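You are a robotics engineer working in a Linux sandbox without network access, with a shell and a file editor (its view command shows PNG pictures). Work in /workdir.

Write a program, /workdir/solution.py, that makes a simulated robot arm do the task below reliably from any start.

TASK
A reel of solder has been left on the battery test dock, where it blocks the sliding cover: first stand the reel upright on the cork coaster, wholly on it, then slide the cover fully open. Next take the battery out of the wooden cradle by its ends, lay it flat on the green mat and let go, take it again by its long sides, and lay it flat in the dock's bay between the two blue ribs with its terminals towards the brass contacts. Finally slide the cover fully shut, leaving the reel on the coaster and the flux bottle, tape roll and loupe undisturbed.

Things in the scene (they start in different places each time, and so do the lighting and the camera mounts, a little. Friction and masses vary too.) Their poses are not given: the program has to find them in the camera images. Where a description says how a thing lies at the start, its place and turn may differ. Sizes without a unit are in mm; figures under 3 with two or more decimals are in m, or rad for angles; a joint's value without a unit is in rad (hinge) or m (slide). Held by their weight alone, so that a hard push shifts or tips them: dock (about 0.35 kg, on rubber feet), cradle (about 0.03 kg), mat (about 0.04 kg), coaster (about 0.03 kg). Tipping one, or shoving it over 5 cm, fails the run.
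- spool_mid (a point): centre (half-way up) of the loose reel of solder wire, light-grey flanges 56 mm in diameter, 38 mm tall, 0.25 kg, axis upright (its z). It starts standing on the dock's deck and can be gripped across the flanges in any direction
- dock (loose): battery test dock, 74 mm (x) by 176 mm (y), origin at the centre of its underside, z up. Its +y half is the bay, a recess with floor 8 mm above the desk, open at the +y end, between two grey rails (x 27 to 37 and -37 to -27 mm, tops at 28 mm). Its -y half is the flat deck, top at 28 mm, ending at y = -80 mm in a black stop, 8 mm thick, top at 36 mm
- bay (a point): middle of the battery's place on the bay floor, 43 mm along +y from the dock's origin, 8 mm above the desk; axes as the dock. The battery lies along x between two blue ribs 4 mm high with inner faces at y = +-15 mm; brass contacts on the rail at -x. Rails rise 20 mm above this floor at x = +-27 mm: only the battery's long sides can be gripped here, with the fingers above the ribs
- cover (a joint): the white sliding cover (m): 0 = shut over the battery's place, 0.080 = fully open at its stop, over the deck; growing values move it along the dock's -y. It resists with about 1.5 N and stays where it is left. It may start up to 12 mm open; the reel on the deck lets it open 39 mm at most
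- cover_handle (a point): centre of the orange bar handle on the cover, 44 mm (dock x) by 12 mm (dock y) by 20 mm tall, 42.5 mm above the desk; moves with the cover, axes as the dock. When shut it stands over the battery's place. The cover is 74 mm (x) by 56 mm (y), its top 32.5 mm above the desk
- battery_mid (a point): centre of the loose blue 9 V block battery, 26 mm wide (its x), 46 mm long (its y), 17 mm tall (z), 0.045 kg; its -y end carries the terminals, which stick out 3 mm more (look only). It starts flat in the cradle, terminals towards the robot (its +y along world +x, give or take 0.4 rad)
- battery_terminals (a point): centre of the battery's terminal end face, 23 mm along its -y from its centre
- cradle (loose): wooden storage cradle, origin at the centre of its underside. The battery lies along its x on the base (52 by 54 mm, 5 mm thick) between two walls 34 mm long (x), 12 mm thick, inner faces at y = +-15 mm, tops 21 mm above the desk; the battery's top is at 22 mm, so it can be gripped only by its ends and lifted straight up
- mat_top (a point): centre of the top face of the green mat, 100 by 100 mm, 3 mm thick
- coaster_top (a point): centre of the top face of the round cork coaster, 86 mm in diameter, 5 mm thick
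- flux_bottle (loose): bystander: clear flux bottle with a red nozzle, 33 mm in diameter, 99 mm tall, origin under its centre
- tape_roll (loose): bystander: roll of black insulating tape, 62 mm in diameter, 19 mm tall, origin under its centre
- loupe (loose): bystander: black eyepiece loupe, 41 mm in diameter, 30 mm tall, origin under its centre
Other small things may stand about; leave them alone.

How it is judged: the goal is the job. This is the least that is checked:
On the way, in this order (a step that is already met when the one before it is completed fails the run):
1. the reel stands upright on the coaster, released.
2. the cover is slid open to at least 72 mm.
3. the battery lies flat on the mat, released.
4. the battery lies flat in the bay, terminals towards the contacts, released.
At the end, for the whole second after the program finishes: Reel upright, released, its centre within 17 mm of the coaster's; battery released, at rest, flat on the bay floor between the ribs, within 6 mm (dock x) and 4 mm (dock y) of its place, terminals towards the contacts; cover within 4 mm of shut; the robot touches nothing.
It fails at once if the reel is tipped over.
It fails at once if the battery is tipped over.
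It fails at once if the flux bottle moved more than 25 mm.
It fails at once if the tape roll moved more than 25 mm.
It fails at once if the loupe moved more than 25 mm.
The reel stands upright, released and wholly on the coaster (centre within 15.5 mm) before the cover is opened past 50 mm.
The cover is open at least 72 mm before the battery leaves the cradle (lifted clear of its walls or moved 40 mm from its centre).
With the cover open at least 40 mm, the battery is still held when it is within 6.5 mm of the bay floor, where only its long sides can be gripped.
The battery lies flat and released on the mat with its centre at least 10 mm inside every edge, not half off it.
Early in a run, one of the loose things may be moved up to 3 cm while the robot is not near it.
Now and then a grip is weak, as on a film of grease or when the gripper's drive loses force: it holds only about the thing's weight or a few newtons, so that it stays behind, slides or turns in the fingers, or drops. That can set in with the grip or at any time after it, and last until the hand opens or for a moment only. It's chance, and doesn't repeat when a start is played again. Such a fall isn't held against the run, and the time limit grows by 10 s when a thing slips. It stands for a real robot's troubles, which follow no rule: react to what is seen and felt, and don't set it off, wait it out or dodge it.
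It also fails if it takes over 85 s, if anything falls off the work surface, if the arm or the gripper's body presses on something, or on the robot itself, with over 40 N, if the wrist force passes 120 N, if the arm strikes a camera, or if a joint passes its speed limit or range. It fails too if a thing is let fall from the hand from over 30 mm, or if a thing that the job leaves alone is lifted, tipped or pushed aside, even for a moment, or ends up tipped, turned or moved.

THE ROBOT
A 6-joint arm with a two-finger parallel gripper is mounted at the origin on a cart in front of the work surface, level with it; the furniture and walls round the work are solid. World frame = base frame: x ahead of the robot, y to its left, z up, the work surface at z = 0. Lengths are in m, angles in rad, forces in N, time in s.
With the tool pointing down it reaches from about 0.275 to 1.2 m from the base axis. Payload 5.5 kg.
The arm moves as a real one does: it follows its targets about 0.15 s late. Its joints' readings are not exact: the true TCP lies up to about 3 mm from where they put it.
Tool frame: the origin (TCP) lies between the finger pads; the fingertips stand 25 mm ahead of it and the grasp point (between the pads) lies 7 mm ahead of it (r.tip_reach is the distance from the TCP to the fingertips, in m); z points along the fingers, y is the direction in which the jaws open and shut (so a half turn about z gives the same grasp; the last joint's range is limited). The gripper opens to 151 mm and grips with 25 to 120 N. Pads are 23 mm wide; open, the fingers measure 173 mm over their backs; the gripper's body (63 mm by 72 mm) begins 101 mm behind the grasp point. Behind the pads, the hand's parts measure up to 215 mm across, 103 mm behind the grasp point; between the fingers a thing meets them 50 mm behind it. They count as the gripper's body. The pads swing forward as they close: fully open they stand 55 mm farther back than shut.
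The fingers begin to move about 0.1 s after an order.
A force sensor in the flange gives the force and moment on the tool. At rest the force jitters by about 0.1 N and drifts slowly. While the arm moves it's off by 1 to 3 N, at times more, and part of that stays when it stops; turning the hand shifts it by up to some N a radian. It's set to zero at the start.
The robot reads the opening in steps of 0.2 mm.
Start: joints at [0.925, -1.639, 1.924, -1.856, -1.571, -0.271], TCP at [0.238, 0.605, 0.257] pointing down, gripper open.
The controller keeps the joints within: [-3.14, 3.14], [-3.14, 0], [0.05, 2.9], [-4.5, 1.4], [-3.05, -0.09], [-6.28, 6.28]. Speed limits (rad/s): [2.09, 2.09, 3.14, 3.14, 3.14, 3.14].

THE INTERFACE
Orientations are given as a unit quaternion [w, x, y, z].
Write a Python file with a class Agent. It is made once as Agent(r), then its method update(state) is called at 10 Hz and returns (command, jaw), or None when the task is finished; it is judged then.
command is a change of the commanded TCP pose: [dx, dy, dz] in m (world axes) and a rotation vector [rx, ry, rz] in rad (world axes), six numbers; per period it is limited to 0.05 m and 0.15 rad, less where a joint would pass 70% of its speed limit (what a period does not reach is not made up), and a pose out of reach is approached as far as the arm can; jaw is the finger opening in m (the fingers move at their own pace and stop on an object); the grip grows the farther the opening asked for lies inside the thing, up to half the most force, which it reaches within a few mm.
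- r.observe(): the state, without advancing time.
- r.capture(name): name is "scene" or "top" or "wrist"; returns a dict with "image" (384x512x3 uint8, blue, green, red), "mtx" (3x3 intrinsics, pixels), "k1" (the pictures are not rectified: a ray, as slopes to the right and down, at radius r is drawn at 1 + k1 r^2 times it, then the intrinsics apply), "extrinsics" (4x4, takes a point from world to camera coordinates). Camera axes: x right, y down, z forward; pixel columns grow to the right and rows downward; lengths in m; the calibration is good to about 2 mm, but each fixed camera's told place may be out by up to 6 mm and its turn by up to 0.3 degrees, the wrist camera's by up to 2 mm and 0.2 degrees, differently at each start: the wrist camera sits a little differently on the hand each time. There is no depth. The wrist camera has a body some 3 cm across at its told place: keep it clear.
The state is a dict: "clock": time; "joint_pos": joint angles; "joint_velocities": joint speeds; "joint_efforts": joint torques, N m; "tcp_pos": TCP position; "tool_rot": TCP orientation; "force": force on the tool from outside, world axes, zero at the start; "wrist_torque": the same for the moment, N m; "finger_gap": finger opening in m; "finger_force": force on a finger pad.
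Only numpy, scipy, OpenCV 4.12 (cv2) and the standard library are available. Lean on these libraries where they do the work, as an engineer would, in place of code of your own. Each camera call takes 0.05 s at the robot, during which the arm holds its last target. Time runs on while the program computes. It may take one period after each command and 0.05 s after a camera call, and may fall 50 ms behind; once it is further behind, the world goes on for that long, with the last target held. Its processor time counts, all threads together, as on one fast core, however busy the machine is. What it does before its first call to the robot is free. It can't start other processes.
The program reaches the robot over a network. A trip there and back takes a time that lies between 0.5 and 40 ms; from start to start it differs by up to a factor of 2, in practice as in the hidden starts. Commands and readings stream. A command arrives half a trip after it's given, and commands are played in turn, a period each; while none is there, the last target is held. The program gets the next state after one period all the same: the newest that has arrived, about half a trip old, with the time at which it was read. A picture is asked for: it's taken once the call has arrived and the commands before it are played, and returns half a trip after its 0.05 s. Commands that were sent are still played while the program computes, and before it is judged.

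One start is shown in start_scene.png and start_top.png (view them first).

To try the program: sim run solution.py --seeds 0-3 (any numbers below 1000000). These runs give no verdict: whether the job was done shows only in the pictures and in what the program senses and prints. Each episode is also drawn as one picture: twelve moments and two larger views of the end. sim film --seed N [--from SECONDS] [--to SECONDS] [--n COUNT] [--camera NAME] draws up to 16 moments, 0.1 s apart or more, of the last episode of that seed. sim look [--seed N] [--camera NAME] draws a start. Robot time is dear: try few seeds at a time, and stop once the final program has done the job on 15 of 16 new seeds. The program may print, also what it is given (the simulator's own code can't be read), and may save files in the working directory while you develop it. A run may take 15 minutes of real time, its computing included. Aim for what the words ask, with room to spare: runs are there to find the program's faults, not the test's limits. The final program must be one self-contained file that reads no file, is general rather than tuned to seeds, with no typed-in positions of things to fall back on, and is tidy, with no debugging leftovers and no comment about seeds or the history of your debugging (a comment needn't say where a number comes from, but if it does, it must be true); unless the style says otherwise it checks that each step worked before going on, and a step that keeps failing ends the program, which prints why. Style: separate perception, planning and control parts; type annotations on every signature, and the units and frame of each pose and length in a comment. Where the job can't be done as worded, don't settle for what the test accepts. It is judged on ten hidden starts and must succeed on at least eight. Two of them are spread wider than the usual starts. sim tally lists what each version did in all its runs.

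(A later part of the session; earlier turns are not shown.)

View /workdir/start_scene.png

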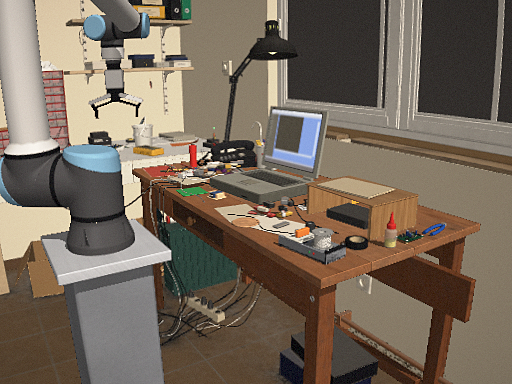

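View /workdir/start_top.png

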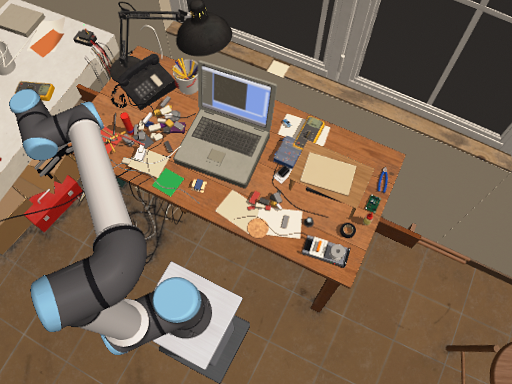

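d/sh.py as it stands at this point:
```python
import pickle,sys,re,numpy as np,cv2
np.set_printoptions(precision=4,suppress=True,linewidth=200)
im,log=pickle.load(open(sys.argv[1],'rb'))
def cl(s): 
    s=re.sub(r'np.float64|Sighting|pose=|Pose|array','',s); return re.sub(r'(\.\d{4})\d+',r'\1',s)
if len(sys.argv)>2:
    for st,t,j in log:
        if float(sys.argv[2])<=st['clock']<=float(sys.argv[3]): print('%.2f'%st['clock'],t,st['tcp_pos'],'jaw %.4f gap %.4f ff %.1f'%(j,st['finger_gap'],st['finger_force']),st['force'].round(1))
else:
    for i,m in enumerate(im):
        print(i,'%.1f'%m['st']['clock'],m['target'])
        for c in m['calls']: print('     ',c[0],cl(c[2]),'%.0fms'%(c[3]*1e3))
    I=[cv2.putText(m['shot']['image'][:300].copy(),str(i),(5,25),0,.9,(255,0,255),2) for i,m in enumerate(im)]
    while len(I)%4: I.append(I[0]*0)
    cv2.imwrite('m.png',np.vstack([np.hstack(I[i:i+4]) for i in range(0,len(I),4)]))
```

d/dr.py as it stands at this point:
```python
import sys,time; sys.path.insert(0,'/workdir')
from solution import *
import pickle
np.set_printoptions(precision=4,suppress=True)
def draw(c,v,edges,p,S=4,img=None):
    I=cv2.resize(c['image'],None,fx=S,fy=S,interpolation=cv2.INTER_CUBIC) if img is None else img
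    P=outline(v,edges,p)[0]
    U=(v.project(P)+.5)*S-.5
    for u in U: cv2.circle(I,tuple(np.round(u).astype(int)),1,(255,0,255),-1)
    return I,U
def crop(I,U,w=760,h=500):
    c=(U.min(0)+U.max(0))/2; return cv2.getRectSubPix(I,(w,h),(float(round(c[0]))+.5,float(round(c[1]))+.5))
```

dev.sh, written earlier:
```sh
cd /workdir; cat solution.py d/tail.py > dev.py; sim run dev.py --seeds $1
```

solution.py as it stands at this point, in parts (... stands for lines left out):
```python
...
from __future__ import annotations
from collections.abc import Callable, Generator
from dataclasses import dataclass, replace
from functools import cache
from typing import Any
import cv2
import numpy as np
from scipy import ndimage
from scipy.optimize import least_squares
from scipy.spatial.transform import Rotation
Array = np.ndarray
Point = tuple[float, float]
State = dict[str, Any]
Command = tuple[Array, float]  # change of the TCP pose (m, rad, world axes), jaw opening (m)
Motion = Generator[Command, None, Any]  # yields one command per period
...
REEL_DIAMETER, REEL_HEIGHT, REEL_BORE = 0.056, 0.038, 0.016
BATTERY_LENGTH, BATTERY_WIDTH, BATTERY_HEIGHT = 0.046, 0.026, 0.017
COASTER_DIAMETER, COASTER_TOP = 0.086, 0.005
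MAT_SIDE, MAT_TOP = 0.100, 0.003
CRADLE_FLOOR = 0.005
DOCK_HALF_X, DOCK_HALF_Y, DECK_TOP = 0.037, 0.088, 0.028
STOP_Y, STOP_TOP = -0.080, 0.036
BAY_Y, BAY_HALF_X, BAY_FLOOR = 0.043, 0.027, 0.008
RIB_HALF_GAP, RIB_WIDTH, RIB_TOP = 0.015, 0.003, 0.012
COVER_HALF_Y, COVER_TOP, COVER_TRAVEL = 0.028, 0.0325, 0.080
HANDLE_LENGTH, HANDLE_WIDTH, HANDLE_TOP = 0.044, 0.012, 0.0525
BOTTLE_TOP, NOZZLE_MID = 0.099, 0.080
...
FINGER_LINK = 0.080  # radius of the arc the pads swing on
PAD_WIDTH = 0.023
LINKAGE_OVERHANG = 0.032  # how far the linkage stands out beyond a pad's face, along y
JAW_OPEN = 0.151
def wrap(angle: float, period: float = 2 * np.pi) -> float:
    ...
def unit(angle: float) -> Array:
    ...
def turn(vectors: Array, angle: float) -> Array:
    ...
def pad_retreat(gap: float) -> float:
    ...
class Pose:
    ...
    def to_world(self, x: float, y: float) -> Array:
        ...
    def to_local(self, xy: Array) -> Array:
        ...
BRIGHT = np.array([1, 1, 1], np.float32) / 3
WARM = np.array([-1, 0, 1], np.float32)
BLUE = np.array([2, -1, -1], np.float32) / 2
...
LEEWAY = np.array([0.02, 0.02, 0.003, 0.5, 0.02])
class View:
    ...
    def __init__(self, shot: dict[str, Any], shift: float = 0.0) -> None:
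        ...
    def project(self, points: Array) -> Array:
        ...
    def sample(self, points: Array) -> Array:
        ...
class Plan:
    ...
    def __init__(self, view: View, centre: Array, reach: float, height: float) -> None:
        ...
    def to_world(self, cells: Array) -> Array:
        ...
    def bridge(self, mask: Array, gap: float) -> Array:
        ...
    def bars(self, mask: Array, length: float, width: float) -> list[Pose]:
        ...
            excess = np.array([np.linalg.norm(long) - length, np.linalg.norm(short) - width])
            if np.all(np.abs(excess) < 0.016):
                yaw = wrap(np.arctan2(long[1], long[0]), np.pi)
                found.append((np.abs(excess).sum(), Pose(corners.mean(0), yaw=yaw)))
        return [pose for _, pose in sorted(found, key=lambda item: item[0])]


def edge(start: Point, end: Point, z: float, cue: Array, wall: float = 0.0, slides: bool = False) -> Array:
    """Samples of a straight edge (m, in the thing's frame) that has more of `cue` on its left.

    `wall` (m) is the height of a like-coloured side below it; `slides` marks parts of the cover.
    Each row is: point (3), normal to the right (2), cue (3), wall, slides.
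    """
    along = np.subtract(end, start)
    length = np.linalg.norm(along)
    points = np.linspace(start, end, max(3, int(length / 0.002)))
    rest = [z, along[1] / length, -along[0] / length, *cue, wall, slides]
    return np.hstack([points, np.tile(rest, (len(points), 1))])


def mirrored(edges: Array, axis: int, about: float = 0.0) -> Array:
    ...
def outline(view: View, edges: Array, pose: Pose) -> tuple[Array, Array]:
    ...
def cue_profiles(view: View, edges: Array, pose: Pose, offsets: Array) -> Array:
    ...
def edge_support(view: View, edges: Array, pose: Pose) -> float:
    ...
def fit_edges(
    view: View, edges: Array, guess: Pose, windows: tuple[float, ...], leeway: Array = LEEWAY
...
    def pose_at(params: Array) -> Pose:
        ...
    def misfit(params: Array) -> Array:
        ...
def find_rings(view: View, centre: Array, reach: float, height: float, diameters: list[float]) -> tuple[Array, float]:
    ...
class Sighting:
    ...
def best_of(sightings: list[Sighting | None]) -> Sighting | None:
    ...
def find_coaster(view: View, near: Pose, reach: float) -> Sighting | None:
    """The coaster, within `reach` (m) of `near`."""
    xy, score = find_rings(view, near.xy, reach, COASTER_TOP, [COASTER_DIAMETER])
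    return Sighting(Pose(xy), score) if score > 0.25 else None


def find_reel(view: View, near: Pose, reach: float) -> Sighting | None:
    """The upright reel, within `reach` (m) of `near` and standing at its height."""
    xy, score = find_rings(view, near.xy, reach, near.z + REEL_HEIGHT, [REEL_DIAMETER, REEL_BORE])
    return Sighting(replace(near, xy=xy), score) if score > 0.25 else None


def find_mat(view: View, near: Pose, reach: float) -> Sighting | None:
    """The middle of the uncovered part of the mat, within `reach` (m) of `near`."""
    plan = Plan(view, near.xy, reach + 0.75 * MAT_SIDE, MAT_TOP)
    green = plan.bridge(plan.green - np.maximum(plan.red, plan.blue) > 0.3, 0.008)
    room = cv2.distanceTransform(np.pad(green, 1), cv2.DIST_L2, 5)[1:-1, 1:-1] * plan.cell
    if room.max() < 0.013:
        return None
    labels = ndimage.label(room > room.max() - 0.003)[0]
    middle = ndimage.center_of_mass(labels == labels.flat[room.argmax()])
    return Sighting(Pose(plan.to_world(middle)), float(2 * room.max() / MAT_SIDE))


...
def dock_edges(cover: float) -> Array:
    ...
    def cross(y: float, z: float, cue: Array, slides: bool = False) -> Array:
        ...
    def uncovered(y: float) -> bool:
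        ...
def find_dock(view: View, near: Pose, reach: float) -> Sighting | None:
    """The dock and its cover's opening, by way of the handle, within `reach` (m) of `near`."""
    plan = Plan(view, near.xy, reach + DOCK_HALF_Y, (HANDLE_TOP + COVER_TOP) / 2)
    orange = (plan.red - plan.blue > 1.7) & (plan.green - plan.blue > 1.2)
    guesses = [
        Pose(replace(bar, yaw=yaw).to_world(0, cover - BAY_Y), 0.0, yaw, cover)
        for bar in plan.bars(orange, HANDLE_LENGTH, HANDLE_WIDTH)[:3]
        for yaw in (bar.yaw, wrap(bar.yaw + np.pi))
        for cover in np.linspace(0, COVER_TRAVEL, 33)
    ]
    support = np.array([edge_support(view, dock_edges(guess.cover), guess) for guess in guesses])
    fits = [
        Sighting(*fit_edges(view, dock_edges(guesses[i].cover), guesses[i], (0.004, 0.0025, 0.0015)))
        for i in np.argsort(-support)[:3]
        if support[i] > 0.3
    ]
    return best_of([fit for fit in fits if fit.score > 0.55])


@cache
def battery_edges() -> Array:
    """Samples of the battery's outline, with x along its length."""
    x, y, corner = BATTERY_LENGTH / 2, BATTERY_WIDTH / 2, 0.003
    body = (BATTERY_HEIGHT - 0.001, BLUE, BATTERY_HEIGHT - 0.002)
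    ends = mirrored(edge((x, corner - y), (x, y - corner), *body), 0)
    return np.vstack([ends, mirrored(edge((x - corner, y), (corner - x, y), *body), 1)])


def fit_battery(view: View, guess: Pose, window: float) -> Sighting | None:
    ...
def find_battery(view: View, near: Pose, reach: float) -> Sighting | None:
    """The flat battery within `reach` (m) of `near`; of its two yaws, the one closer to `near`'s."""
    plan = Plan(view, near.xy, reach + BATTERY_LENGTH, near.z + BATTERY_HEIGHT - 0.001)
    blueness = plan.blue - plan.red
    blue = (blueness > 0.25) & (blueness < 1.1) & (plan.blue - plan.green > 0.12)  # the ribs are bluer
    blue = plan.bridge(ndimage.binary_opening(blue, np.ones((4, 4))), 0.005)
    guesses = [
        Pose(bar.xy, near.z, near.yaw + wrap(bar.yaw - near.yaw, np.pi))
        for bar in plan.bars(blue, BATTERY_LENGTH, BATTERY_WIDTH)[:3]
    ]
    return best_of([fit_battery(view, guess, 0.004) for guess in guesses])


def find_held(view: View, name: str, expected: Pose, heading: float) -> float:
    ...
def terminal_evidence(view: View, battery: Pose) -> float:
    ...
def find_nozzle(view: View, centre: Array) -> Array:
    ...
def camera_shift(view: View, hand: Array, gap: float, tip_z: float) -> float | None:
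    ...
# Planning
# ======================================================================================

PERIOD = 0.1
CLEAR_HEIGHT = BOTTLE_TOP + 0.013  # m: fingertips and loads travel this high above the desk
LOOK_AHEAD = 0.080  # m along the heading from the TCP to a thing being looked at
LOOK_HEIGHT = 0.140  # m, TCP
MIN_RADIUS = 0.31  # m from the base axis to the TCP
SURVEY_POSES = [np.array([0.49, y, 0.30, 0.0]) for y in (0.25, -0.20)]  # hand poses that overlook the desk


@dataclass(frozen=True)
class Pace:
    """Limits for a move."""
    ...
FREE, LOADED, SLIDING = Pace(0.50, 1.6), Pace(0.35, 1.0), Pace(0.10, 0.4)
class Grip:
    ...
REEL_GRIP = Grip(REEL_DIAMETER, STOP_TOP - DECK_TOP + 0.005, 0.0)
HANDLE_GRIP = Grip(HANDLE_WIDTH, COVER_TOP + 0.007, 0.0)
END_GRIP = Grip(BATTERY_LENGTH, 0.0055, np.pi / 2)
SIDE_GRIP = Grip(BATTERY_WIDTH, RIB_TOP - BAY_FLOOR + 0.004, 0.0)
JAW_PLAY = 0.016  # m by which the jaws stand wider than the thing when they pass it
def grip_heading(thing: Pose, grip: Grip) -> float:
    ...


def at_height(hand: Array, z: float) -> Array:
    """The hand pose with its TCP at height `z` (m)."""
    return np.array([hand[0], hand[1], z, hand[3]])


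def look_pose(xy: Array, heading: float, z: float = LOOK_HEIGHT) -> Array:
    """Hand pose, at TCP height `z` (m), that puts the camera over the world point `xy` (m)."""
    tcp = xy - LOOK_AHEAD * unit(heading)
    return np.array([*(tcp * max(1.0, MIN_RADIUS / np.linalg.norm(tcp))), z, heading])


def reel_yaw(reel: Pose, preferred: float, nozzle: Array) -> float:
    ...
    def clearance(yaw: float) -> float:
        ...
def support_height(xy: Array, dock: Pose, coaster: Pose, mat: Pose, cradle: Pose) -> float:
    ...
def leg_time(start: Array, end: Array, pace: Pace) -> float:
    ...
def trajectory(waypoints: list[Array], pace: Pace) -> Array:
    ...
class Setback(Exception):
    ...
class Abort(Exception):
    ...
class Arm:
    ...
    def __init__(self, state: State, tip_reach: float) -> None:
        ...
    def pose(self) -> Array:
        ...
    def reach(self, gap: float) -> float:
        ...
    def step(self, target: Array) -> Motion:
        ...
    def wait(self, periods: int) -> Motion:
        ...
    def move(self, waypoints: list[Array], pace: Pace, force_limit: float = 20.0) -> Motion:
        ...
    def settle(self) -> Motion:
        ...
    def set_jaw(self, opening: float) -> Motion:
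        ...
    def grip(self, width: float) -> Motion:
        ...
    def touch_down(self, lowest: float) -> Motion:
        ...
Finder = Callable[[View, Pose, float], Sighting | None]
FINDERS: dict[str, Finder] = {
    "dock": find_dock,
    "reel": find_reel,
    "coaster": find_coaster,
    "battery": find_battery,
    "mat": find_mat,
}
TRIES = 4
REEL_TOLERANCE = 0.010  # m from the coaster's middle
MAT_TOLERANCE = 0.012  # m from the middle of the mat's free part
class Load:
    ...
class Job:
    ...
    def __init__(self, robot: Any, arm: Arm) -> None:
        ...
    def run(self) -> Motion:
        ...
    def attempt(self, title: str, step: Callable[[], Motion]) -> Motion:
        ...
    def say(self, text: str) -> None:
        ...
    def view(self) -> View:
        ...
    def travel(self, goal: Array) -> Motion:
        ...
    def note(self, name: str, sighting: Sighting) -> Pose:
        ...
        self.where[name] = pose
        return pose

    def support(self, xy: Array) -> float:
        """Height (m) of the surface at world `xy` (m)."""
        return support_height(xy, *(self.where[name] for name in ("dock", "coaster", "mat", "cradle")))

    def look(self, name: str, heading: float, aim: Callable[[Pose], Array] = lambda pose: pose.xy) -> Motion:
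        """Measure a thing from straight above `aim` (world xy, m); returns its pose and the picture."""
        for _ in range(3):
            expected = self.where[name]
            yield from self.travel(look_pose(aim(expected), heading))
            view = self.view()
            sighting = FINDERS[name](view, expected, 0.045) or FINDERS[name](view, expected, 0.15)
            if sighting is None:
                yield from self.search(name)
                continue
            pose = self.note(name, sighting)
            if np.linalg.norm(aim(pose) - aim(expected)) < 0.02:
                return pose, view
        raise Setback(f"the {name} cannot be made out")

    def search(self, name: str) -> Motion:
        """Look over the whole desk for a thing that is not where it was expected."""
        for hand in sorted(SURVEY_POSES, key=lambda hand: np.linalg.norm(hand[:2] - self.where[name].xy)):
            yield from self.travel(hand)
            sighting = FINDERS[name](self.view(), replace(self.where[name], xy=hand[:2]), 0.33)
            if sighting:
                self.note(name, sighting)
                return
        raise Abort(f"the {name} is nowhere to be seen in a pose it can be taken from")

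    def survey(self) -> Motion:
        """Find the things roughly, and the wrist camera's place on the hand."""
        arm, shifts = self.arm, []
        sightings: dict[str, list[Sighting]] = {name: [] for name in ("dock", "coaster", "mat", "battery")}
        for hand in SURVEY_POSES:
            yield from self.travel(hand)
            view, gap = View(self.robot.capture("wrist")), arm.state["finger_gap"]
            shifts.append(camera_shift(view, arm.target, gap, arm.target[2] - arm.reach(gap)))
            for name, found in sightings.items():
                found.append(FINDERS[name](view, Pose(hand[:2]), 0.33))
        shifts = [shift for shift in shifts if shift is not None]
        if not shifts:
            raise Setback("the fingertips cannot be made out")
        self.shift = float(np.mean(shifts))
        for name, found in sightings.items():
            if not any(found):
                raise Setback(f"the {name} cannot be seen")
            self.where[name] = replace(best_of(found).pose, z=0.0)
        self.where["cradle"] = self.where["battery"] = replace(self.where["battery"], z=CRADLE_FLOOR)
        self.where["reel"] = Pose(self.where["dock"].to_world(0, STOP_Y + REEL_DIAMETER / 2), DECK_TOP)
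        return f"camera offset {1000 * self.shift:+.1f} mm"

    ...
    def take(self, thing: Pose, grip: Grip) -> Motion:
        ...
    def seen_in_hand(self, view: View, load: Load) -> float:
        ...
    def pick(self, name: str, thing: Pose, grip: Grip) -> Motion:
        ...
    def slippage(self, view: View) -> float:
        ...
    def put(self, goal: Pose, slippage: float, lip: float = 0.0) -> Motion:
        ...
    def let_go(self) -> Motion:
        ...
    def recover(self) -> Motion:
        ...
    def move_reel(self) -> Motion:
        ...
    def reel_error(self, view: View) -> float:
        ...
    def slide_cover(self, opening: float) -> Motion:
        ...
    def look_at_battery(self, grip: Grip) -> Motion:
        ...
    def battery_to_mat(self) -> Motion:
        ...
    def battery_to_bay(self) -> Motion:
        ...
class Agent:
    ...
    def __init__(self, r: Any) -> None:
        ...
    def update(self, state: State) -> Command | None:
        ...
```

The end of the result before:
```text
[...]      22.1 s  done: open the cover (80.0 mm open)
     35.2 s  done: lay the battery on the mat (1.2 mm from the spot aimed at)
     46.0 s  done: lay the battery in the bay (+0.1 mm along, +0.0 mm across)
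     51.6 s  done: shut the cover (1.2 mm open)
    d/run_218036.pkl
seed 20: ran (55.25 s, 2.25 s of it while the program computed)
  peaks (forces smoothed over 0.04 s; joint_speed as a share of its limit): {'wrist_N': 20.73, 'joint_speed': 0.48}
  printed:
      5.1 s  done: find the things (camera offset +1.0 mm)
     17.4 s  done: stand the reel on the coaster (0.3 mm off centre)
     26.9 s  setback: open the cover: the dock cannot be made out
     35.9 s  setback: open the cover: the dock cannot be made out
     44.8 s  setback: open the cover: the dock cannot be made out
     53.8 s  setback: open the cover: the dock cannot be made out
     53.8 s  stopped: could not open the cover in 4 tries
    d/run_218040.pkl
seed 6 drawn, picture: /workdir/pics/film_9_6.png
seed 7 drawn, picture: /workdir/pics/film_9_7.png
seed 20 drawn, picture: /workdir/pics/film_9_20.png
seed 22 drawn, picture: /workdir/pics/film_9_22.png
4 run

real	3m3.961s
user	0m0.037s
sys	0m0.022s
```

```bash
cd /workdir/d; python3 sh.py run_218040.pkl | head -50;python3 sh.py run_218036.pkl; python3 - <<'E'
from dr import *
im,log=pickle.load(open('run_218040.pkl','rb'))
im2,log=pickle.load(open('run_218034.pkl','rb'))
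im3,log=pickle.load(open('run_218036.pkl','rb'))
I=[m['shot']['image'] for m in [im[0],im[1],im[2],im[6],im[7],im2[11],im2[13],im3[0],im3[8]]]
cv2.imwrite('m.png',np.vstack([np.hstack(I[i:i+3]) for i in (0,3,6)]))
E
```

View /workdir/d/m.png

```text
0 1.7 [0.49 0.25 0.3  0.  ]
      camera_shift 0.0008 16ms
      find_dock None 896ms
      find_coaster ((xy=([0.4681, 0.1283 ]), z=0.0, yaw=0.0, cover=0.0), score=0.8698) 874ms
      find_mat ((xy=([0.4683 , 0.2270]), z=0.0, yaw=0.0, cover=0.0), score=1.0013) 32ms
      fit_battery ((xy=([0.4645, 0.3440]), z=(0.0), yaw=(0.0852), cover=(0.0)), score=0.9655) 28ms
      find_battery ((xy=([0.4645, 0.3440]), z=(0.0), yaw=(0.0852), cover=(0.0)), score=0.9655) 56ms
1 5.1 [ 0.49 -0.2   0.3   0.  ]
      camera_shift 0.0010 12ms
      find_dock ((xy=([ 0.4522, -0.3305]), z=(0.0007), yaw=(0.2756), cover=(0.0027)), score=0.7884) 116ms
      find_coaster ((xy=([0.4483, 0.1193]), z=0.0, yaw=0.0, cover=0.0), score=0.8322) 283ms
      find_mat None 16ms
      find_battery None 16ms
2 6.8 [ 0.3894 -0.4024  0.14    0.2757]
      find_reel ((xy=([ 0.4662, -0.3698]), z=0.028, yaw=0.0, cover=0.0), score=0.7481) 8ms
3 8.8 [ 0.4662 -0.3699  0.0609  0.2757]
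      find_reel ((xy=([ 0.4656, -0.3708]), z=(0.0280), yaw=(0.2756), cover=0.0), score=0.7412) 12ms
      find_held -0.0008 12ms
4 11.9 [0.3882 0.1284 0.1449 0.    ]
      find_coaster ((xy=([0.4494, 0.1175 ]), z=0.0, yaw=0.0, cover=0.0), score=0.8737) 8ms
5 12.7 [0.3695 0.1176 0.1449 0.    ]
      find_coaster ((xy=([0.4496, 0.1176]), z=0.0, yaw=0.0, cover=0.0), score=0.8774) 8ms
      find_reel ((xy=([0.3690, 0.1173]), z=(0.1120), yaw=(0.0), cover=0.0), score=0.7426) 17ms
      find_held -0.0004 17ms
6 17.4 [0.3696 0.1176 0.14   0.    ]
      find_reel ((xy=([0.4498, 0.1174]), z=0.005, yaw=0.0, cover=0.0), score=0.9542) 4ms
      find_coaster ((xy=([0.4496, 0.1176]), z=0.0, yaw=0.0, cover=0.0), score=0.8366) 12ms
7 19.4 [ 0.3753 -0.3523  0.14    0.2757]
      find_dock None 0ms
      find_dock None 16ms
8 20.9 [ 0.49 -0.2   0.3   0.  ]
      find_dock ((xy=([ 0.4520, -0.3316]), z=(0.0001), yaw=(0.2734), cover=(0.0028)), score=0.8070) 135ms
9 22.4 [ 0.375  -0.3534  0.14    0.2757]
      find_dock None 4ms
      find_dock None 28ms
10 23.9 [ 0.49 -0.2   0.3   0.  ]
      find_dock ((xy=([ 0.4522, -0.3315]), z=(0.0007), yaw=(0.2741), cover=(0.0027)), score=0.7961) 218ms
11 25.4 [ 0.3753 -0.3533  0.14    0.2757]
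      find_dock None 4ms
      find_dock None 12ms
12 26.9 [ 0.49 -0.2   0.3   0.  ]
      find_dock ((xy=([ 0.4522, -0.3314]), z=(0.0008), yaw=(0.2751), cover=(0.0027)), score=0.7989) 132ms
13 28.4 [ 0.3753 -0.3532  0.14    0.2751]
      find_dock None 4ms
      find_dock None 53ms
14 29.9 [ 0.49 -0.2   0.3   0.  ]
      find_dock ((xy=([ 0.4521, -0.3315]), z=(0.0006), yaw=(0.2754), cover=(0.0027)), score=0.8016) 159ms
15 31.4 [ 0.3752 -0.3532  0.14    0.2751]
      find_dock None 3ms
      find_dock None 51ms
0 1.6 [0.49 0.25 0.3  0.  ]
      camera_shift 0.0017 16ms
      find_dock None 786ms
      find_coaster ((xy=([ 0.4362, -0.0258]), z=0.0, yaw=0.0, cover=0.0), score=0.8185) 1539ms
      find_mat ((xy=([0.4563, 0.2368]), z=0.0, yaw=0.0, cover=0.0), score=1.0166) 20ms
      fit_battery ((xy=([0.4220, 0.4161 ]), z=(0.0), yaw=(0.0519), cover=(0.0)), score=0.5172) 15ms
      find_battery ((xy=([0.4220, 0.4161 ]), z=(0.0), yaw=(0.0519), cover=(0.0)), score=0.5172) 36ms
1 4.8 [ 0.49 -0.2   0.3   0.  ]
      camera_shift 0.0015 19ms
      find_dock ((xy=([ 0.5762, -0.3328]), z=(0.0052), yaw=(-0.1603), cover=(0.0036)), score=0.8297) 123ms
      find_coaster ((xy=([ 0.4351 , -0.0256]), z=0.0, yaw=0.0, cover=0.0), score=0.8176) 186ms
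      find_mat None 11ms
      find_battery None 16ms
2 6.3 [ 0.489  -0.3714  0.14   -0.1603]
      find_reel ((xy=([ 0.5714, -0.3855]), z=0.028, yaw=0.0, cover=0.0), score=0.7956) 6ms
3 8.4 [ 0.5715 -0.3856  0.0609 -0.1603]
      find_reel ((xy=([ 0.5705, -0.3860]), z=(0.0280), yaw=(-0.1603), cover=0.0), score=0.7396) 16ms
      find_held -0.0008 16ms
4 11.0 [ 0.3562 -0.0258  0.1449  0.    ]
      find_coaster ((xy=([ 0.4363, -0.0271]), z=0.0, yaw=0.0, cover=0.0), score=0.8288) 4ms
      find_reel ((xy=([ 0.3551, -0.0261]), z=(0.1120), yaw=(0.0), cover=0.0), score=0.7645) 16ms
      find_held -0.0010 16ms
5 15.7 [ 0.3563 -0.0272  0.14    0.    ]
      find_reel ((xy=([ 0.4358, -0.0274 ]), z=0.005, yaw=0.0, cover=0.0), score=0.9269) 12ms
      find_coaster ((xy=([ 0.4363, -0.0271]), z=0.0, yaw=0.0, cover=0.0), score=0.8302) 19ms
6 17.2 [ 0.4973 -0.3201  0.14   -0.1603]
      find_dock ((xy=([ 0.5763, -0.3356]), z=(0.0016), yaw=(-0.1603), cover=(0.0037)), score=0.8668) 116ms
7 22.1 [ 0.4973 -0.3229  0.14   -0.1603]
      find_dock ((xy=([ 0.5766, -0.3359]), z=(0.0015), yaw=(-0.1609), cover=(0.0800)), score=0.8263) 84ms
8 24.5 [0.4262 0.3362 0.14   1.6227]
      fit_battery ((xy=([0.4275, 0.4118]), z=(0.005), yaw=(0.0727), cover=(0.0)), score=0.9827) 16ms
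      find_battery ((xy=([0.4275, 0.4118]), z=(0.005), yaw=(0.0727), cover=(0.0)), score=0.9827) 16ms
      terminal_evidence 0.5151 0ms
9 26.7 [0.4275 0.4118 0.0321 1.6435]
      find_held -5.6502e-05 16ms
10 28.9 [0.4435 0.1579 0.14   1.4099]
      find_mat ((xy=([0.4810, 0.2426]), z=0.0, yaw=0.0, cover=0.0), score=1.0082) 4ms
11 29.6 [0.4683 0.1637 0.14   1.4099]
      find_mat ((xy=([0.4812, 0.2426]), z=0.0, yaw=0.0, cover=0.0), score=1.0057) 4ms
      find_held -0.0001 8ms
12 35.2 [ 0.4023  0.2555  0.14   -0.1609]
      fit_battery ((xy=([0.4806, 0.2436]), z=(0.003), yaw=(-0.1670), cover=(0.0)), score=1.0) 16ms
      find_battery ((xy=([0.4806, 0.2436]), z=(0.003), yaw=(-0.1670), cover=(0.0)), score=1.0) 20ms
      terminal_evidence 0.8584 0ms
13 35.7 [ 0.4017  0.2569  0.14   -0.1671]
      fit_battery ((xy=([0.4806, 0.2435]), z=(0.003), yaw=(-0.1711), cover=(0.0)), score=1.0) 16ms
      find_battery ((xy=([0.4806, 0.2435]), z=(0.003), yaw=(-0.1711), cover=(0.0)), score=1.0) 16ms
      terminal_evidence 1.0094 0ms
14 37.8 [ 0.4806  0.2435  0.0349 -0.1712]
      find_held 0.0001 8ms
15 41.0 [ 0.5011 -0.3019  0.1439 -0.1609]
      find_dock ((xy=([ 0.5766, -0.3359]), z=(0.0019), yaw=(-0.1598), cover=(0.0797)), score=0.8587) 127ms
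      find_held -0.0005 12ms
16 46.0 [ 0.5011 -0.3019  0.14   -0.1609]
      find_dock ((xy=([ 0.5766, -0.3359]), z=(0.0022), yaw=(-0.1594), cover=(0.0797)), score=0.8587) 132ms
      fit_battery ((xy=([ 0.5835, -0.2934]), z=(0.008), yaw=(-0.1573), cover=(0.0)), score=0.6379) 20ms
17 46.6 [ 0.4977 -0.3232  0.14   -0.1595]
      find_dock ((xy=([ 0.5765, -0.3359]), z=(0.0018), yaw=(-0.1591), cover=(0.0799)), score=0.8958) 96ms
18 51.6 [ 0.4976 -0.3232  0.14   -0.1595]
      find_dock ((xy=([ 0.5766, -0.3355]), z=(0.0017), yaw=(-0.1569), cover=(0.0012)), score=0.8618) 116ms
```

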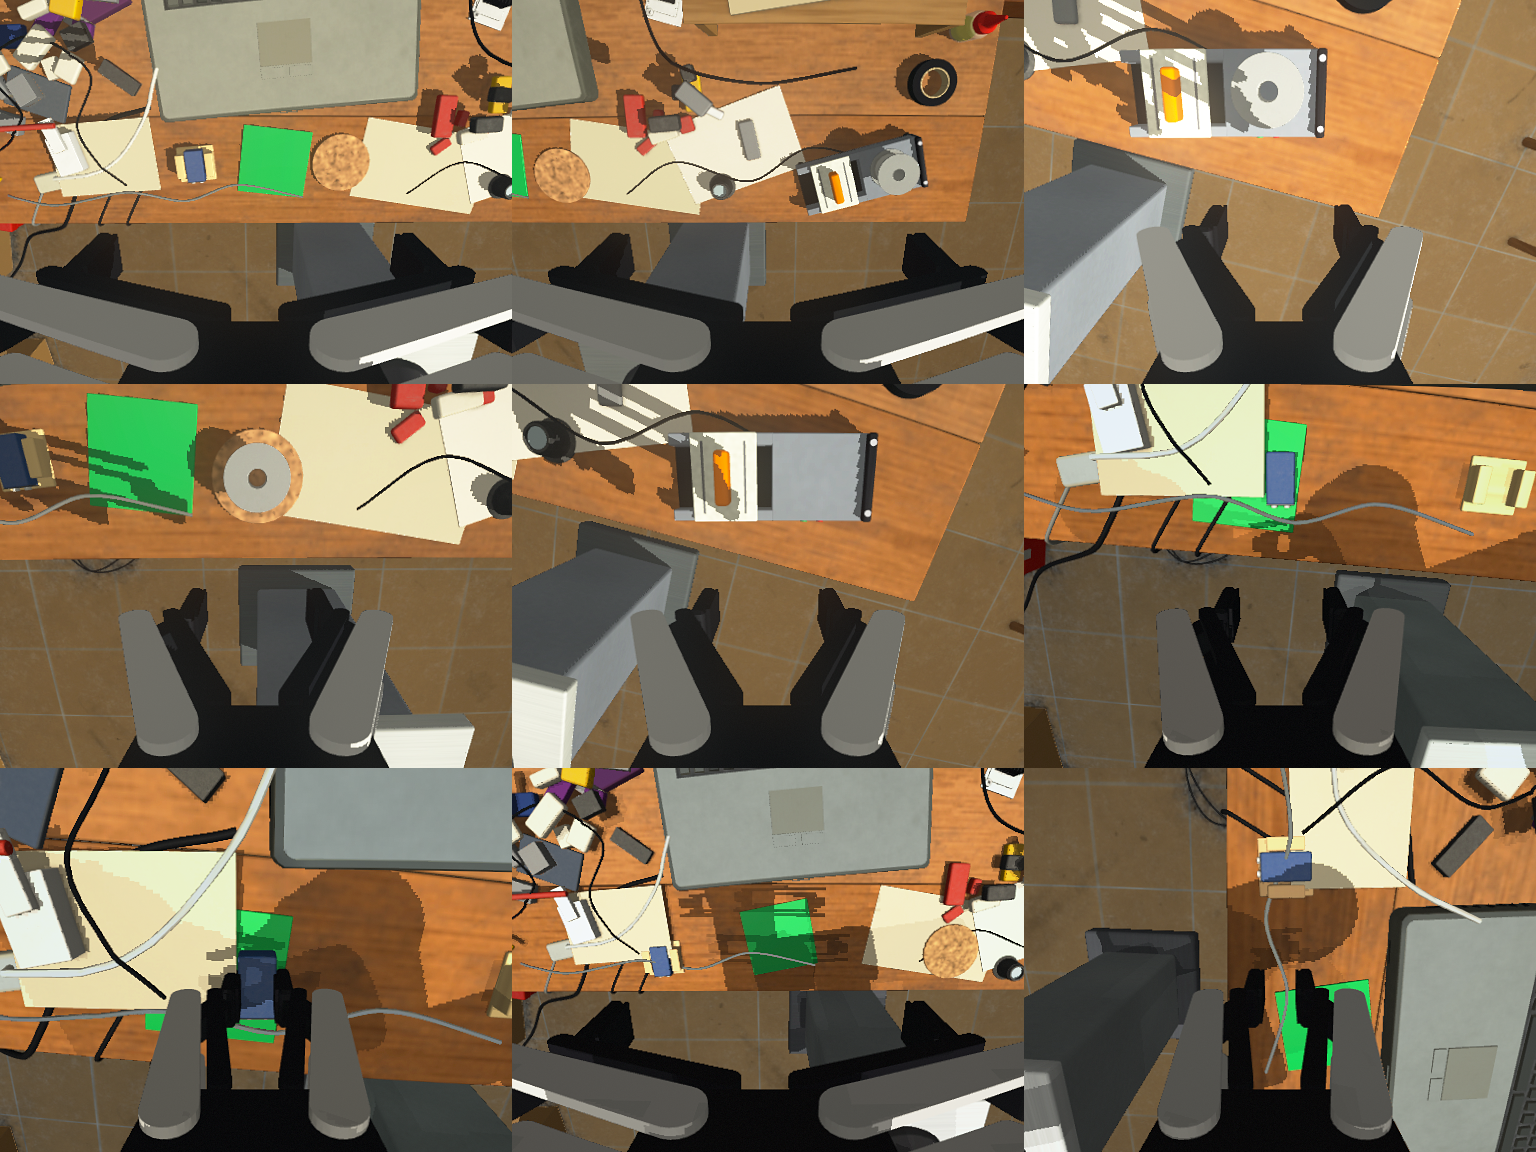

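```bash
cd /workdir; cat > d/edlib.py <<'E'
s=open('/workdir/solution.py').read()
def between(a,b,new):
    global s
    i=s.index(a); j=s.index(b,i); s=s[:i]+new+s[j:]
def rep(a,b):
    global s
    assert a in s,a
    s=s.replace(a,b)
def save(): open('/workdir/solution.py','w').write(s)
E
cat > d/ed3.py <<'E'
from edlib import *
between("    def bars(","def edge(start",'''    def bars(self, masks: list[Array], length: float, width: float) -> list[Pose]:
        """The few distinct blobs of the masks that are nearest to `length` by `width` (m), best first.

        A pose's yaw is along the blob's length.
        """
        found = []
        for mask in masks:
            for contour in cv2.findContours(mask.astype(np.uint8), cv2.RETR_LIST, cv2.CHAIN_APPROX_SIMPLE)[0]:
                area = -cv2.contourArea(contour, oriented=True) * self.cell**2  # negative for a hole
                if area < 0.35 * length * width:
                    continue
                corners = self.to_world(cv2.boxPoints(cv2.minAreaRect(contour))[:, ::-1])
                short, long = sorted(np.diff(corners[:3], axis=0), key=np.linalg.norm)
                excess = np.abs([np.linalg.norm(long) - length, np.linalg.norm(short) - width])
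                if excess.max() < 0.016:
                    yaw = wrap(np.arctan2(long[1], long[0]), np.pi)
                    found.append((excess.sum(), Pose(corners.mean(0), yaw=yaw)))
        distinct: list[Pose] = []
        for _, pose in sorted(found, key=lambda item: item[0]):
            if all(np.linalg.norm(pose.xy - other.xy) > 0.002 for other in distinct):
                distinct.append(pose)
        return distinct[:5]


''')
rep("    orange = (plan.red - plan.blue > 1.7) & (plan.green - plan.blue > 1.2)\n","    orange = [(plan.red - plan.blue > level) & (plan.green - plan.blue > level / 2) for level in (0.6, 1.0, 1.7)]\n")
rep("HANDLE_WIDTH)[:3]","HANDLE_WIDTH)")
rep("BATTERY_WIDTH)[:3]","BATTERY_WIDTH)")
between("    blueness = plan.blue","    guesses = [",'''    blueness = np.minimum(plan.blue - plan.red, 2 * (plan.blue - plan.green))
    blue = [(blueness > level) & (blueness < level + 0.8) for level in (0.12, 0.25, 0.4)]  # the ribs are bluer
    blue = [plan.bridge(cv2.morphologyEx(np.uint8(mask), cv2.MORPH_OPEN, np.ones((4, 4))), 0.005) for mask in blue]
''')
rep("np.maximum(plan.red, plan.blue) > 0.3","np.maximum(plan.red, plan.blue) > 0.22")
rep("found.append(FINDERS[name](view, Pose(hand[:2]), 0.33))","found.append(FINDERS[name](view, Pose(hand[:2], CRADLE_FLOOR), 0.33))")
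between("    def look(self","    def search(",'''    def look(self, name: str, heading: float, aim: Callable[[Pose], Array] = lambda pose: pose.xy) -> Motion:
        """Measure a thing from straight above `aim` (world xy, m); returns its pose and the picture."""
        misses = 0
        for _ in range(5):
            expected = self.where[name]
            yield from self.travel(look_pose(aim(expected), heading) + LOOK_VARIANTS[misses])
            view = self.view()
            sighting = FINDERS[name](view, expected, 0.045) or FINDERS[name](view, expected, 0.15)
            if sighting:
                pose = self.note(name, sighting)
                if np.linalg.norm(aim(pose) - aim(expected)) < 0.02:
                    return pose, view
                continue
            misses += 1
            if misses == len(LOOK_VARIANTS):
                break
            if misses == 2:
                yield from self.search(name)
        raise Setback(f"the {name} cannot be made out")

''')
between("def look_pose","    tcp = xy",'''def look_pose(xy: Array, heading: float) -> Array:
    """Hand pose that puts the camera over the world point `xy` (m)."""
''')
rep("np.linalg.norm(tcp))), z, heading])","np.linalg.norm(tcp))), LOOK_HEIGHT, heading])")
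rep("MIN_RADIUS =","""# Changes to the hand pose for a further look, so that shadows and glare fall elsewhere.
LOOK_VARIANTS = np.array([[0, 0, 0, 0], [0.01, 0.03, 0.06, 0], [0.01, -0.03, 0.03, 0]])
MIN_RADIUS =""")
save()
E
cd d; python3 ed3.py; cat > stress.py <<'E'
from dr import *
import solution,collections,glob
from numpy import array
cv2.setNumThreads(1)
rng=np.random.default_rng(0)
def aug(I,k):
    I=I.astype(float)
    if k=='haze': I=I*.8+35
    if k=='warm': I=I*[.85,1,1.1]
    if k=='cool': I=I*[1.12,1,.88]
    if k=='dim': I=I*.5+rng.normal(0,2.5,I.shape)
    if k=='hot': I=I*1.35
    return np.clip(I,0,255).astype('u1')
S=collections.defaultdict(list)
for f in sys.argv[1:]:
    im,log=pickle.load(open(f,'rb'))
    for i,m in enumerate(im[:19]):
        calls=[(n,eval(a)) for n,a,r,t in m['calls'] if n in('find_dock','find_battery','find_reel','find_mat','find_coaster')]
        v=View(m['shot']); ref=[getattr(solution,n)(v,*a) for n,a in calls]
        for (n,a),r in zip(calls,ref):
            if r: S[n,'ref',a[1]>.3].append((r.score,0))
            elif a[1]<.3: print('ref none',f,i,n)
        for k in('haze','warm','cool','dim','hot'):
            v=View(dict(m['shot'],image=aug(m['shot']['image'],k)))
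            for (n,a),r in zip(calls,ref):
                q=getattr(solution,n)(v,*a)
                if bool(q)!=bool(r): print(f,i,n,k,r and round(r.score,2),q and round(q.score,2))
                elif q:
                    e=np.linalg.norm(q.pose.xy-r.pose.xy)*1e3; S[n,k,a[1]>.3].append((q.score,e))
                    if e>(1 if a[1]<.3 else 5): print(f,i,n,k,'err %.1f'%e,round(r.score,2),round(q.score,2))
for k in sorted(S): A=np.array(S[k]); print(k,len(A),'min score %.2f max err %.2f'%(A[:,0].min(),A[:,1].max()))
E
OMP_NUM_THREADS=1 python3 stress.py run_2180*.pkl run_217708.pkl
```

```text
run_218034.pkl 15 find_dock dim err 7.3 0.83 0.71
run_217708.pkl 0 find_battery warm err 5.8 1.0 0.79
('find_battery', 'cool', False) 12 min score 0.95 max err 0.05
('find_battery', 'cool', True) 6 min score 0.50 max err 0.19
('find_battery', 'dim', False) 12 min score 0.98 max err 0.09
('find_battery', 'dim', True) 6 min score 0.52 max err 0.39
('find_battery', 'haze', False) 12 min score 0.98 max err 0.07
('find_battery', 'haze', True) 6 min score 0.50 max err 0.33
('find_battery', 'hot', False) 12 min score 0.90 max err 0.09
('find_battery', 'hot', True) 6 min score 0.52 max err 0.18
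('find_battery', 'ref', False) 12 min score 0.97 max err 0.00
('find_battery', 'ref', True) 6 min score 0.52 max err 0.00
('find_battery', 'warm', False) 12 min score 0.97 max err 0.09
('find_battery', 'warm', True) 6 min score 0.50 max err 5.78
('find_coaster', 'cool', False) 11 min score 0.83 max err 0.01
('find_coaster', 'cool', True) 10 min score 0.79 max err 0.02
('find_coaster', 'dim', False) 11 min score 0.79 max err 0.11
('find_coaster', 'dim', True) 10 min score 0.77 max err 0.16
('find_coaster', 'haze', False) 11 min score 0.80 max err 0.03
('find_coaster', 'haze', True) 10 min score 0.77 max err 0.05
('find_coaster', 'hot', False) 11 min score 0.82 max err 0.10
('find_coaster', 'hot', True) 10 min score 0.79 max err 0.18
('find_coaster', 'ref', False) 11 min score 0.83 max err 0.00
('find_coaster', 'ref', True) 10 min score 0.79 max err 0.00
('find_coaster', 'warm', False) 11 min score 0.83 max err 0.02
('find_coaster', 'warm', True) 10 min score 0.79 max err 0.04
('find_dock', 'cool', False) 36 min score 0.77 max err 0.25
('find_dock', 'cool', True) 11 min score 0.77 max err 0.04
('find_dock', 'dim', False) 36 min score 0.71 max err 7.33
('find_dock', 'dim', True) 11 min score 0.77 max err 0.18
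('find_dock', 'haze', False) 36 min score 0.81 max err 0.23
('find_dock', 'haze', True) 11 min score 0.75 max err 4.13
('find_dock', 'hot', False) 36 min score 0.76 max err 0.06
('find_dock', 'hot', True) 11 min score 0.78 max err 0.13
('find_dock', 'ref', False) 36 min score 0.77 max err 0.00
('find_dock', 'ref', True) 11 min score 0.79 max err 0.00
('find_dock', 'warm', False) 36 min score 0.81 max err 0.08
('find_dock', 'warm', True) 11 min score 0.78 max err 0.05
('find_mat', 'cool', False) 5 min score 0.39 max err 0.70
('find_mat', 'cool', True) 6 min score 0.44 max err 3.10
('find_mat', 'dim', False) 5 min score 0.38 max err 0.11
('find_mat', 'dim', True) 6 min score 0.44 max err 0.19
('find_mat', 'haze', False) 5 min score 0.37 max err 0.48
('find_mat', 'haze', True) 6 min score 0.44 max err 0.63
('find_mat', 'hot', False) 5 min score 0.38 max err 0.17
('find_mat', 'hot', True) 6 min score 0.44 max err 3.51
('find_mat', 'ref', False) 5 min score 0.38 max err 0.00
('find_mat', 'ref', True) 6 min score 0.44 max err 0.00
('find_mat', 'warm', False) 5 min score 0.38 max err 0.23
('find_mat', 'warm', True) 6 min score 0.44 max err 0.48
('find_reel', 'cool', False) 20 min score 0.71 max err 0.01
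('find_reel', 'dim', False) 20 min score 0.59 max err 0.12
('find_reel', 'haze', False) 20 min score 0.67 max err 0.05
('find_reel', 'hot', False) 20 min score 0.47 max err 0.34
('find_reel', 'ref', False) 20 min score 0.71 max err 0.00
('find_reel', 'warm', False) 20 min score 0.71 max err 0.10
```

```bash
cd /workdir/d; cat > ed4.py <<'E'
from edlib import *
between("    guesses = [\n        Pose(replace(bar","@cache\ndef battery_edges",'''    handles = plan.bars(orange, HANDLE_LENGTH, HANDLE_WIDTH)
    covers = np.linspace(0, COVER_TRAVEL, 41)
    guesses = []
    for handle in handles + [replace(handle, yaw=wrap(handle.yaw + np.pi)) for handle in handles]:
        docks = [Pose(handle.to_world(0, cover - BAY_Y), 0.0, handle.yaw, cover) for cover in covers]
        support = np.array([edge_support(view, dock_edges(dock.cover), dock) for dock in docks])
        peaks = np.flatnonzero((support == ndimage.maximum_filter1d(support, 5)) & (support > 0.25))
        guesses += [Sighting(docks[i], support[i]) for i in peaks]
    guesses = [guess.pose for guess in sorted(guesses, key=lambda guess: -guess.score)[:5]]
    fits = [Sighting(*fit_edges(view, dock_edges(guess.cover), guess, (0.004, 0.0025, 0.0015))) for guess in guesses]
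    return best_of([fit for fit in fits if fit.score > 0.6])


''')
rep("Sighting(Pose(xy), score) if score > 0.25","Sighting(Pose(xy), score) if score > 0.55")
rep("    return Sighting(replace(near, xy=xy), score) if score > 0.25 else None","""    flange = Plan(view, xy, REEL_DIAMETER / 3, near.z + REEL_HEIGHT).colour
    light_grey = (flange @ BRIGHT > np.log(45)) & (np.abs(flange @ WARM) < 0.45)
    return Sighting(replace(near, xy=xy), score) if score > 0.4 and light_grey.mean() > 0.6 else None""")
save()
E
python3 ed4.py; OMP_NUM_THREADS=1 python3 stress.py run_2180*.pkl run_217708.pkl | grep -v -e "'find_mat" -e "'find_coa" -e "'find_bat"; cd ..; time sh dev.sh 20,11,25,26,101,102
```

```text
run_218036.pkl 3 find_reel dim 0.75 None
run_218036.pkl 4 find_reel dim 0.76 None
run_217708.pkl 0 find_battery warm err 5.8 1.0 0.79
('find_dock', 'cool', False) 36 min score 0.76 max err 0.07
('find_dock', 'cool', True) 11 min score 0.78 max err 0.04
('find_dock', 'dim', False) 36 min score 0.80 max err 0.07
('find_dock', 'dim', True) 11 min score 0.78 max err 0.16
('find_dock', 'haze', False) 36 min score 0.81 max err 0.11
('find_dock', 'haze', True) 11 min score 0.73 max err 0.15
('find_dock', 'hot', False) 36 min score 0.73 max err 0.07
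('find_dock', 'hot', True) 11 min score 0.78 max err 0.13
('find_dock', 'ref', False) 36 min score 0.76 max err 0.00
('find_dock', 'ref', True) 11 min score 0.78 max err 0.00
('find_dock', 'warm', False) 36 min score 0.81 max err 0.03
('find_dock', 'warm', True) 11 min score 0.78 max err 0.04
('find_reel', 'cool', False) 20 min score 0.71 max err 0.01
('find_reel', 'dim', False) 18 min score 0.59 max err 0.12
('find_reel', 'haze', False) 20 min score 0.67 max err 0.05
('find_reel', 'hot', False) 20 min score 0.47 max err 0.34
('find_reel', 'ref', False) 20 min score 0.71 max err 0.00
('find_reel', 'warm', False) 20 min score 0.71 max err 0.10
seed 20: ran (81.9 s, 3.36 s of it while the program computed)
  peaks (forces smoothed over 0.04 s; joint_speed as a share of its limit): {'wrist_N': 21.16, 'joint_speed': 0.56}
  printed:
      3.7 s  done: find the things (camera offset +1.0 mm)
     16.4 s  done: stand the reel on the coaster (0.3 mm off centre)
     23.5 s  setback: open the cover: the cover stands 13.5 mm open
     28.1 s  setback: open the cover: the cover stands 13.7 mm open
     33.8 s  setback: open the cover: the cover stands 15.1 mm open
     39.4 s  done: open the cover (79.9 mm open)
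     52.7 s  done: lay the battery on the mat (0.9 mm from the spot aimed at)
     63.7 s  done: lay the battery in the bay (-0.1 mm along, -0.1 mm across)
     69.6 s  setback: shut the cover: the cover stands 79.9 mm open
     74.6 s  setback: shut the cover: the cover stands 79.9 mm open
     80.3 s  done: shut the cover (1.1 mm open)
    d/run_218529.pkl
seed 11: ran (75.13 s, 2.7 s of it while the program computed)
  peaks (forces smoothed over 0.04 s; joint_speed as a share of its limit): {'wrist_N': 27.12, 'joint_speed': 0.49}
  printed:
      4.1 s  done: find the things (camera offset +0.3 mm)
      8.4 s  setback: stand the reel on the coaster: it slipped out of the fingers
     18.9 s  done: stand the reel on the coaster (0.3 mm off centre)
     25.7 s  done: open the cover (80.0 mm open)
     37.2 s  done: lay the battery on the mat (2.4 mm from the spot aimed at)
     52.9 s  done: lay the battery in the bay (+0.2 mm along, -0.1 mm across)
     58.2 s  setback: shut the cover: the cover stands 14.6 mm open
     62.0 s  setback: shut the cover: the hand met something in its way
     66.7 s  setback: shut the cover: the hand met something in its way
     73.3 s  done: shut the cover (1.7 mm open)
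    d/run_218517.pkl
seed 25: ran (56.83 s, 1.64 s of it while the program computed)
  peaks (forces smoothed over 0.04 s; joint_speed as a share of its limit): {'wrist_N': 17.74, 'joint_speed': 0.48}
  printed:
      4.2 s  done: find the things (camera offset +2.3 mm)
     15.2 s  done: stand the reel on the coaster (0.6 mm off centre)
     21.8 s  setback: open the cover: the cover stands 14.2 mm open
     26.3 s  done: open the cover (80.3 mm open)
     37.8 s  done: lay the battery on the mat (1.7 mm from the spot aimed at)
     49.3 s  done: lay the battery in the bay (-0.0 mm along, +0.0 mm across)
     55.2 s  done: shut the cover (0.6 mm open)
    d/run_218466.pkl
seed 26: ran (60.98 s, 1.72 s of it while the program computed)
  peaks (forces smoothed over 0.04 s; joint_speed as a share of its limit): {'wrist_N': 19.88, 'joint_speed': 0.48}
  printed:
      3.9 s  done: find the things (camera offset +1.5 mm)
      8.3 s  setback: stand the reel on the coaster: it slipped out of the fingers
     19.0 s  done: stand the reel on the coaster (0.3 mm off centre)
     26.0 s  done: open the cover (80.1 mm open)
     37.6 s  done: lay the battery on the mat (2.9 mm from the spot aimed at)
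     40.7 s  setback: lay the battery in the bay: it slipped out of the fingers
     53.1 s  done: lay the battery in the bay (+0.3 mm along, +0.2 mm across)
     59.3 s  done: shut the cover (1.2 mm open)
    d/run_218502.pkl
seed 101: ran (56.61 s, 0.88 s of it while the program computed)
  peaks (forces smoothed over 0.04 s; joint_speed as a share of its limit): {'wrist_N': 21.23, 'joint_speed': 0.5}
  printed:
      3.6 s  done: find the things (camera offset +0.9 mm)
     15.5 s  done: stand the reel on the coaster (0.1 mm off centre)
     22.2 s  done: open the cover (80.0 mm open)
     34.6 s  done: lay the battery on the mat (1.9 mm from the spot aimed at)
     37.6 s  setback: lay the battery in the bay: it slipped out of the fingers
     49.2 s  done: lay the battery in the bay (+0.1 mm along, +0.0 mm across)
     55.1 s  done: shut the cover (0.9 mm open)
    d/run_218623.pkl
seed 102: ran (57.43 s, 1.95 s of it while the program computed)
  peaks (forces smoothed over 0.04 s; joint_speed as a share of its limit): {'wrist_N': 18.16, 'joint_speed': 0.48}
  printed:
      4.8 s  done: find the things (camera offset +1.2 mm)
      9.0 s  setback: stand the reel on the coaster: it slipped out of the fingers
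     20.1 s  done: stand the reel on the coaster (0.4 mm off centre)
     26.7 s  done: open the cover (80.2 mm open)
     38.6 s  done: lay the battery on the mat (0.7 mm from the spot aimed at)
     50.1 s  done: lay the battery in the bay (+0.1 mm along, -0.2 mm across)
     56.0 s  done: shut the cover (0.7 mm open)
    d/run_218646.pkl
seed 11 drawn, picture: /workdir/pics/film_15_11.png
seed 20 drawn, picture: /workdir/pics/film_15_20.png
seed 25 drawn, picture: /workdir/pics/film_15_25.png
seed 26 drawn, picture: /workdir/pics/film_15_26.png
seed 101 drawn, picture: /workdir/pics/film_15_101.png
seed 102 drawn, picture: /workdir/pics/film_15_102.png
6 run

real	5m30.426s
user	0m0.055s
sys	0m0.027s
```

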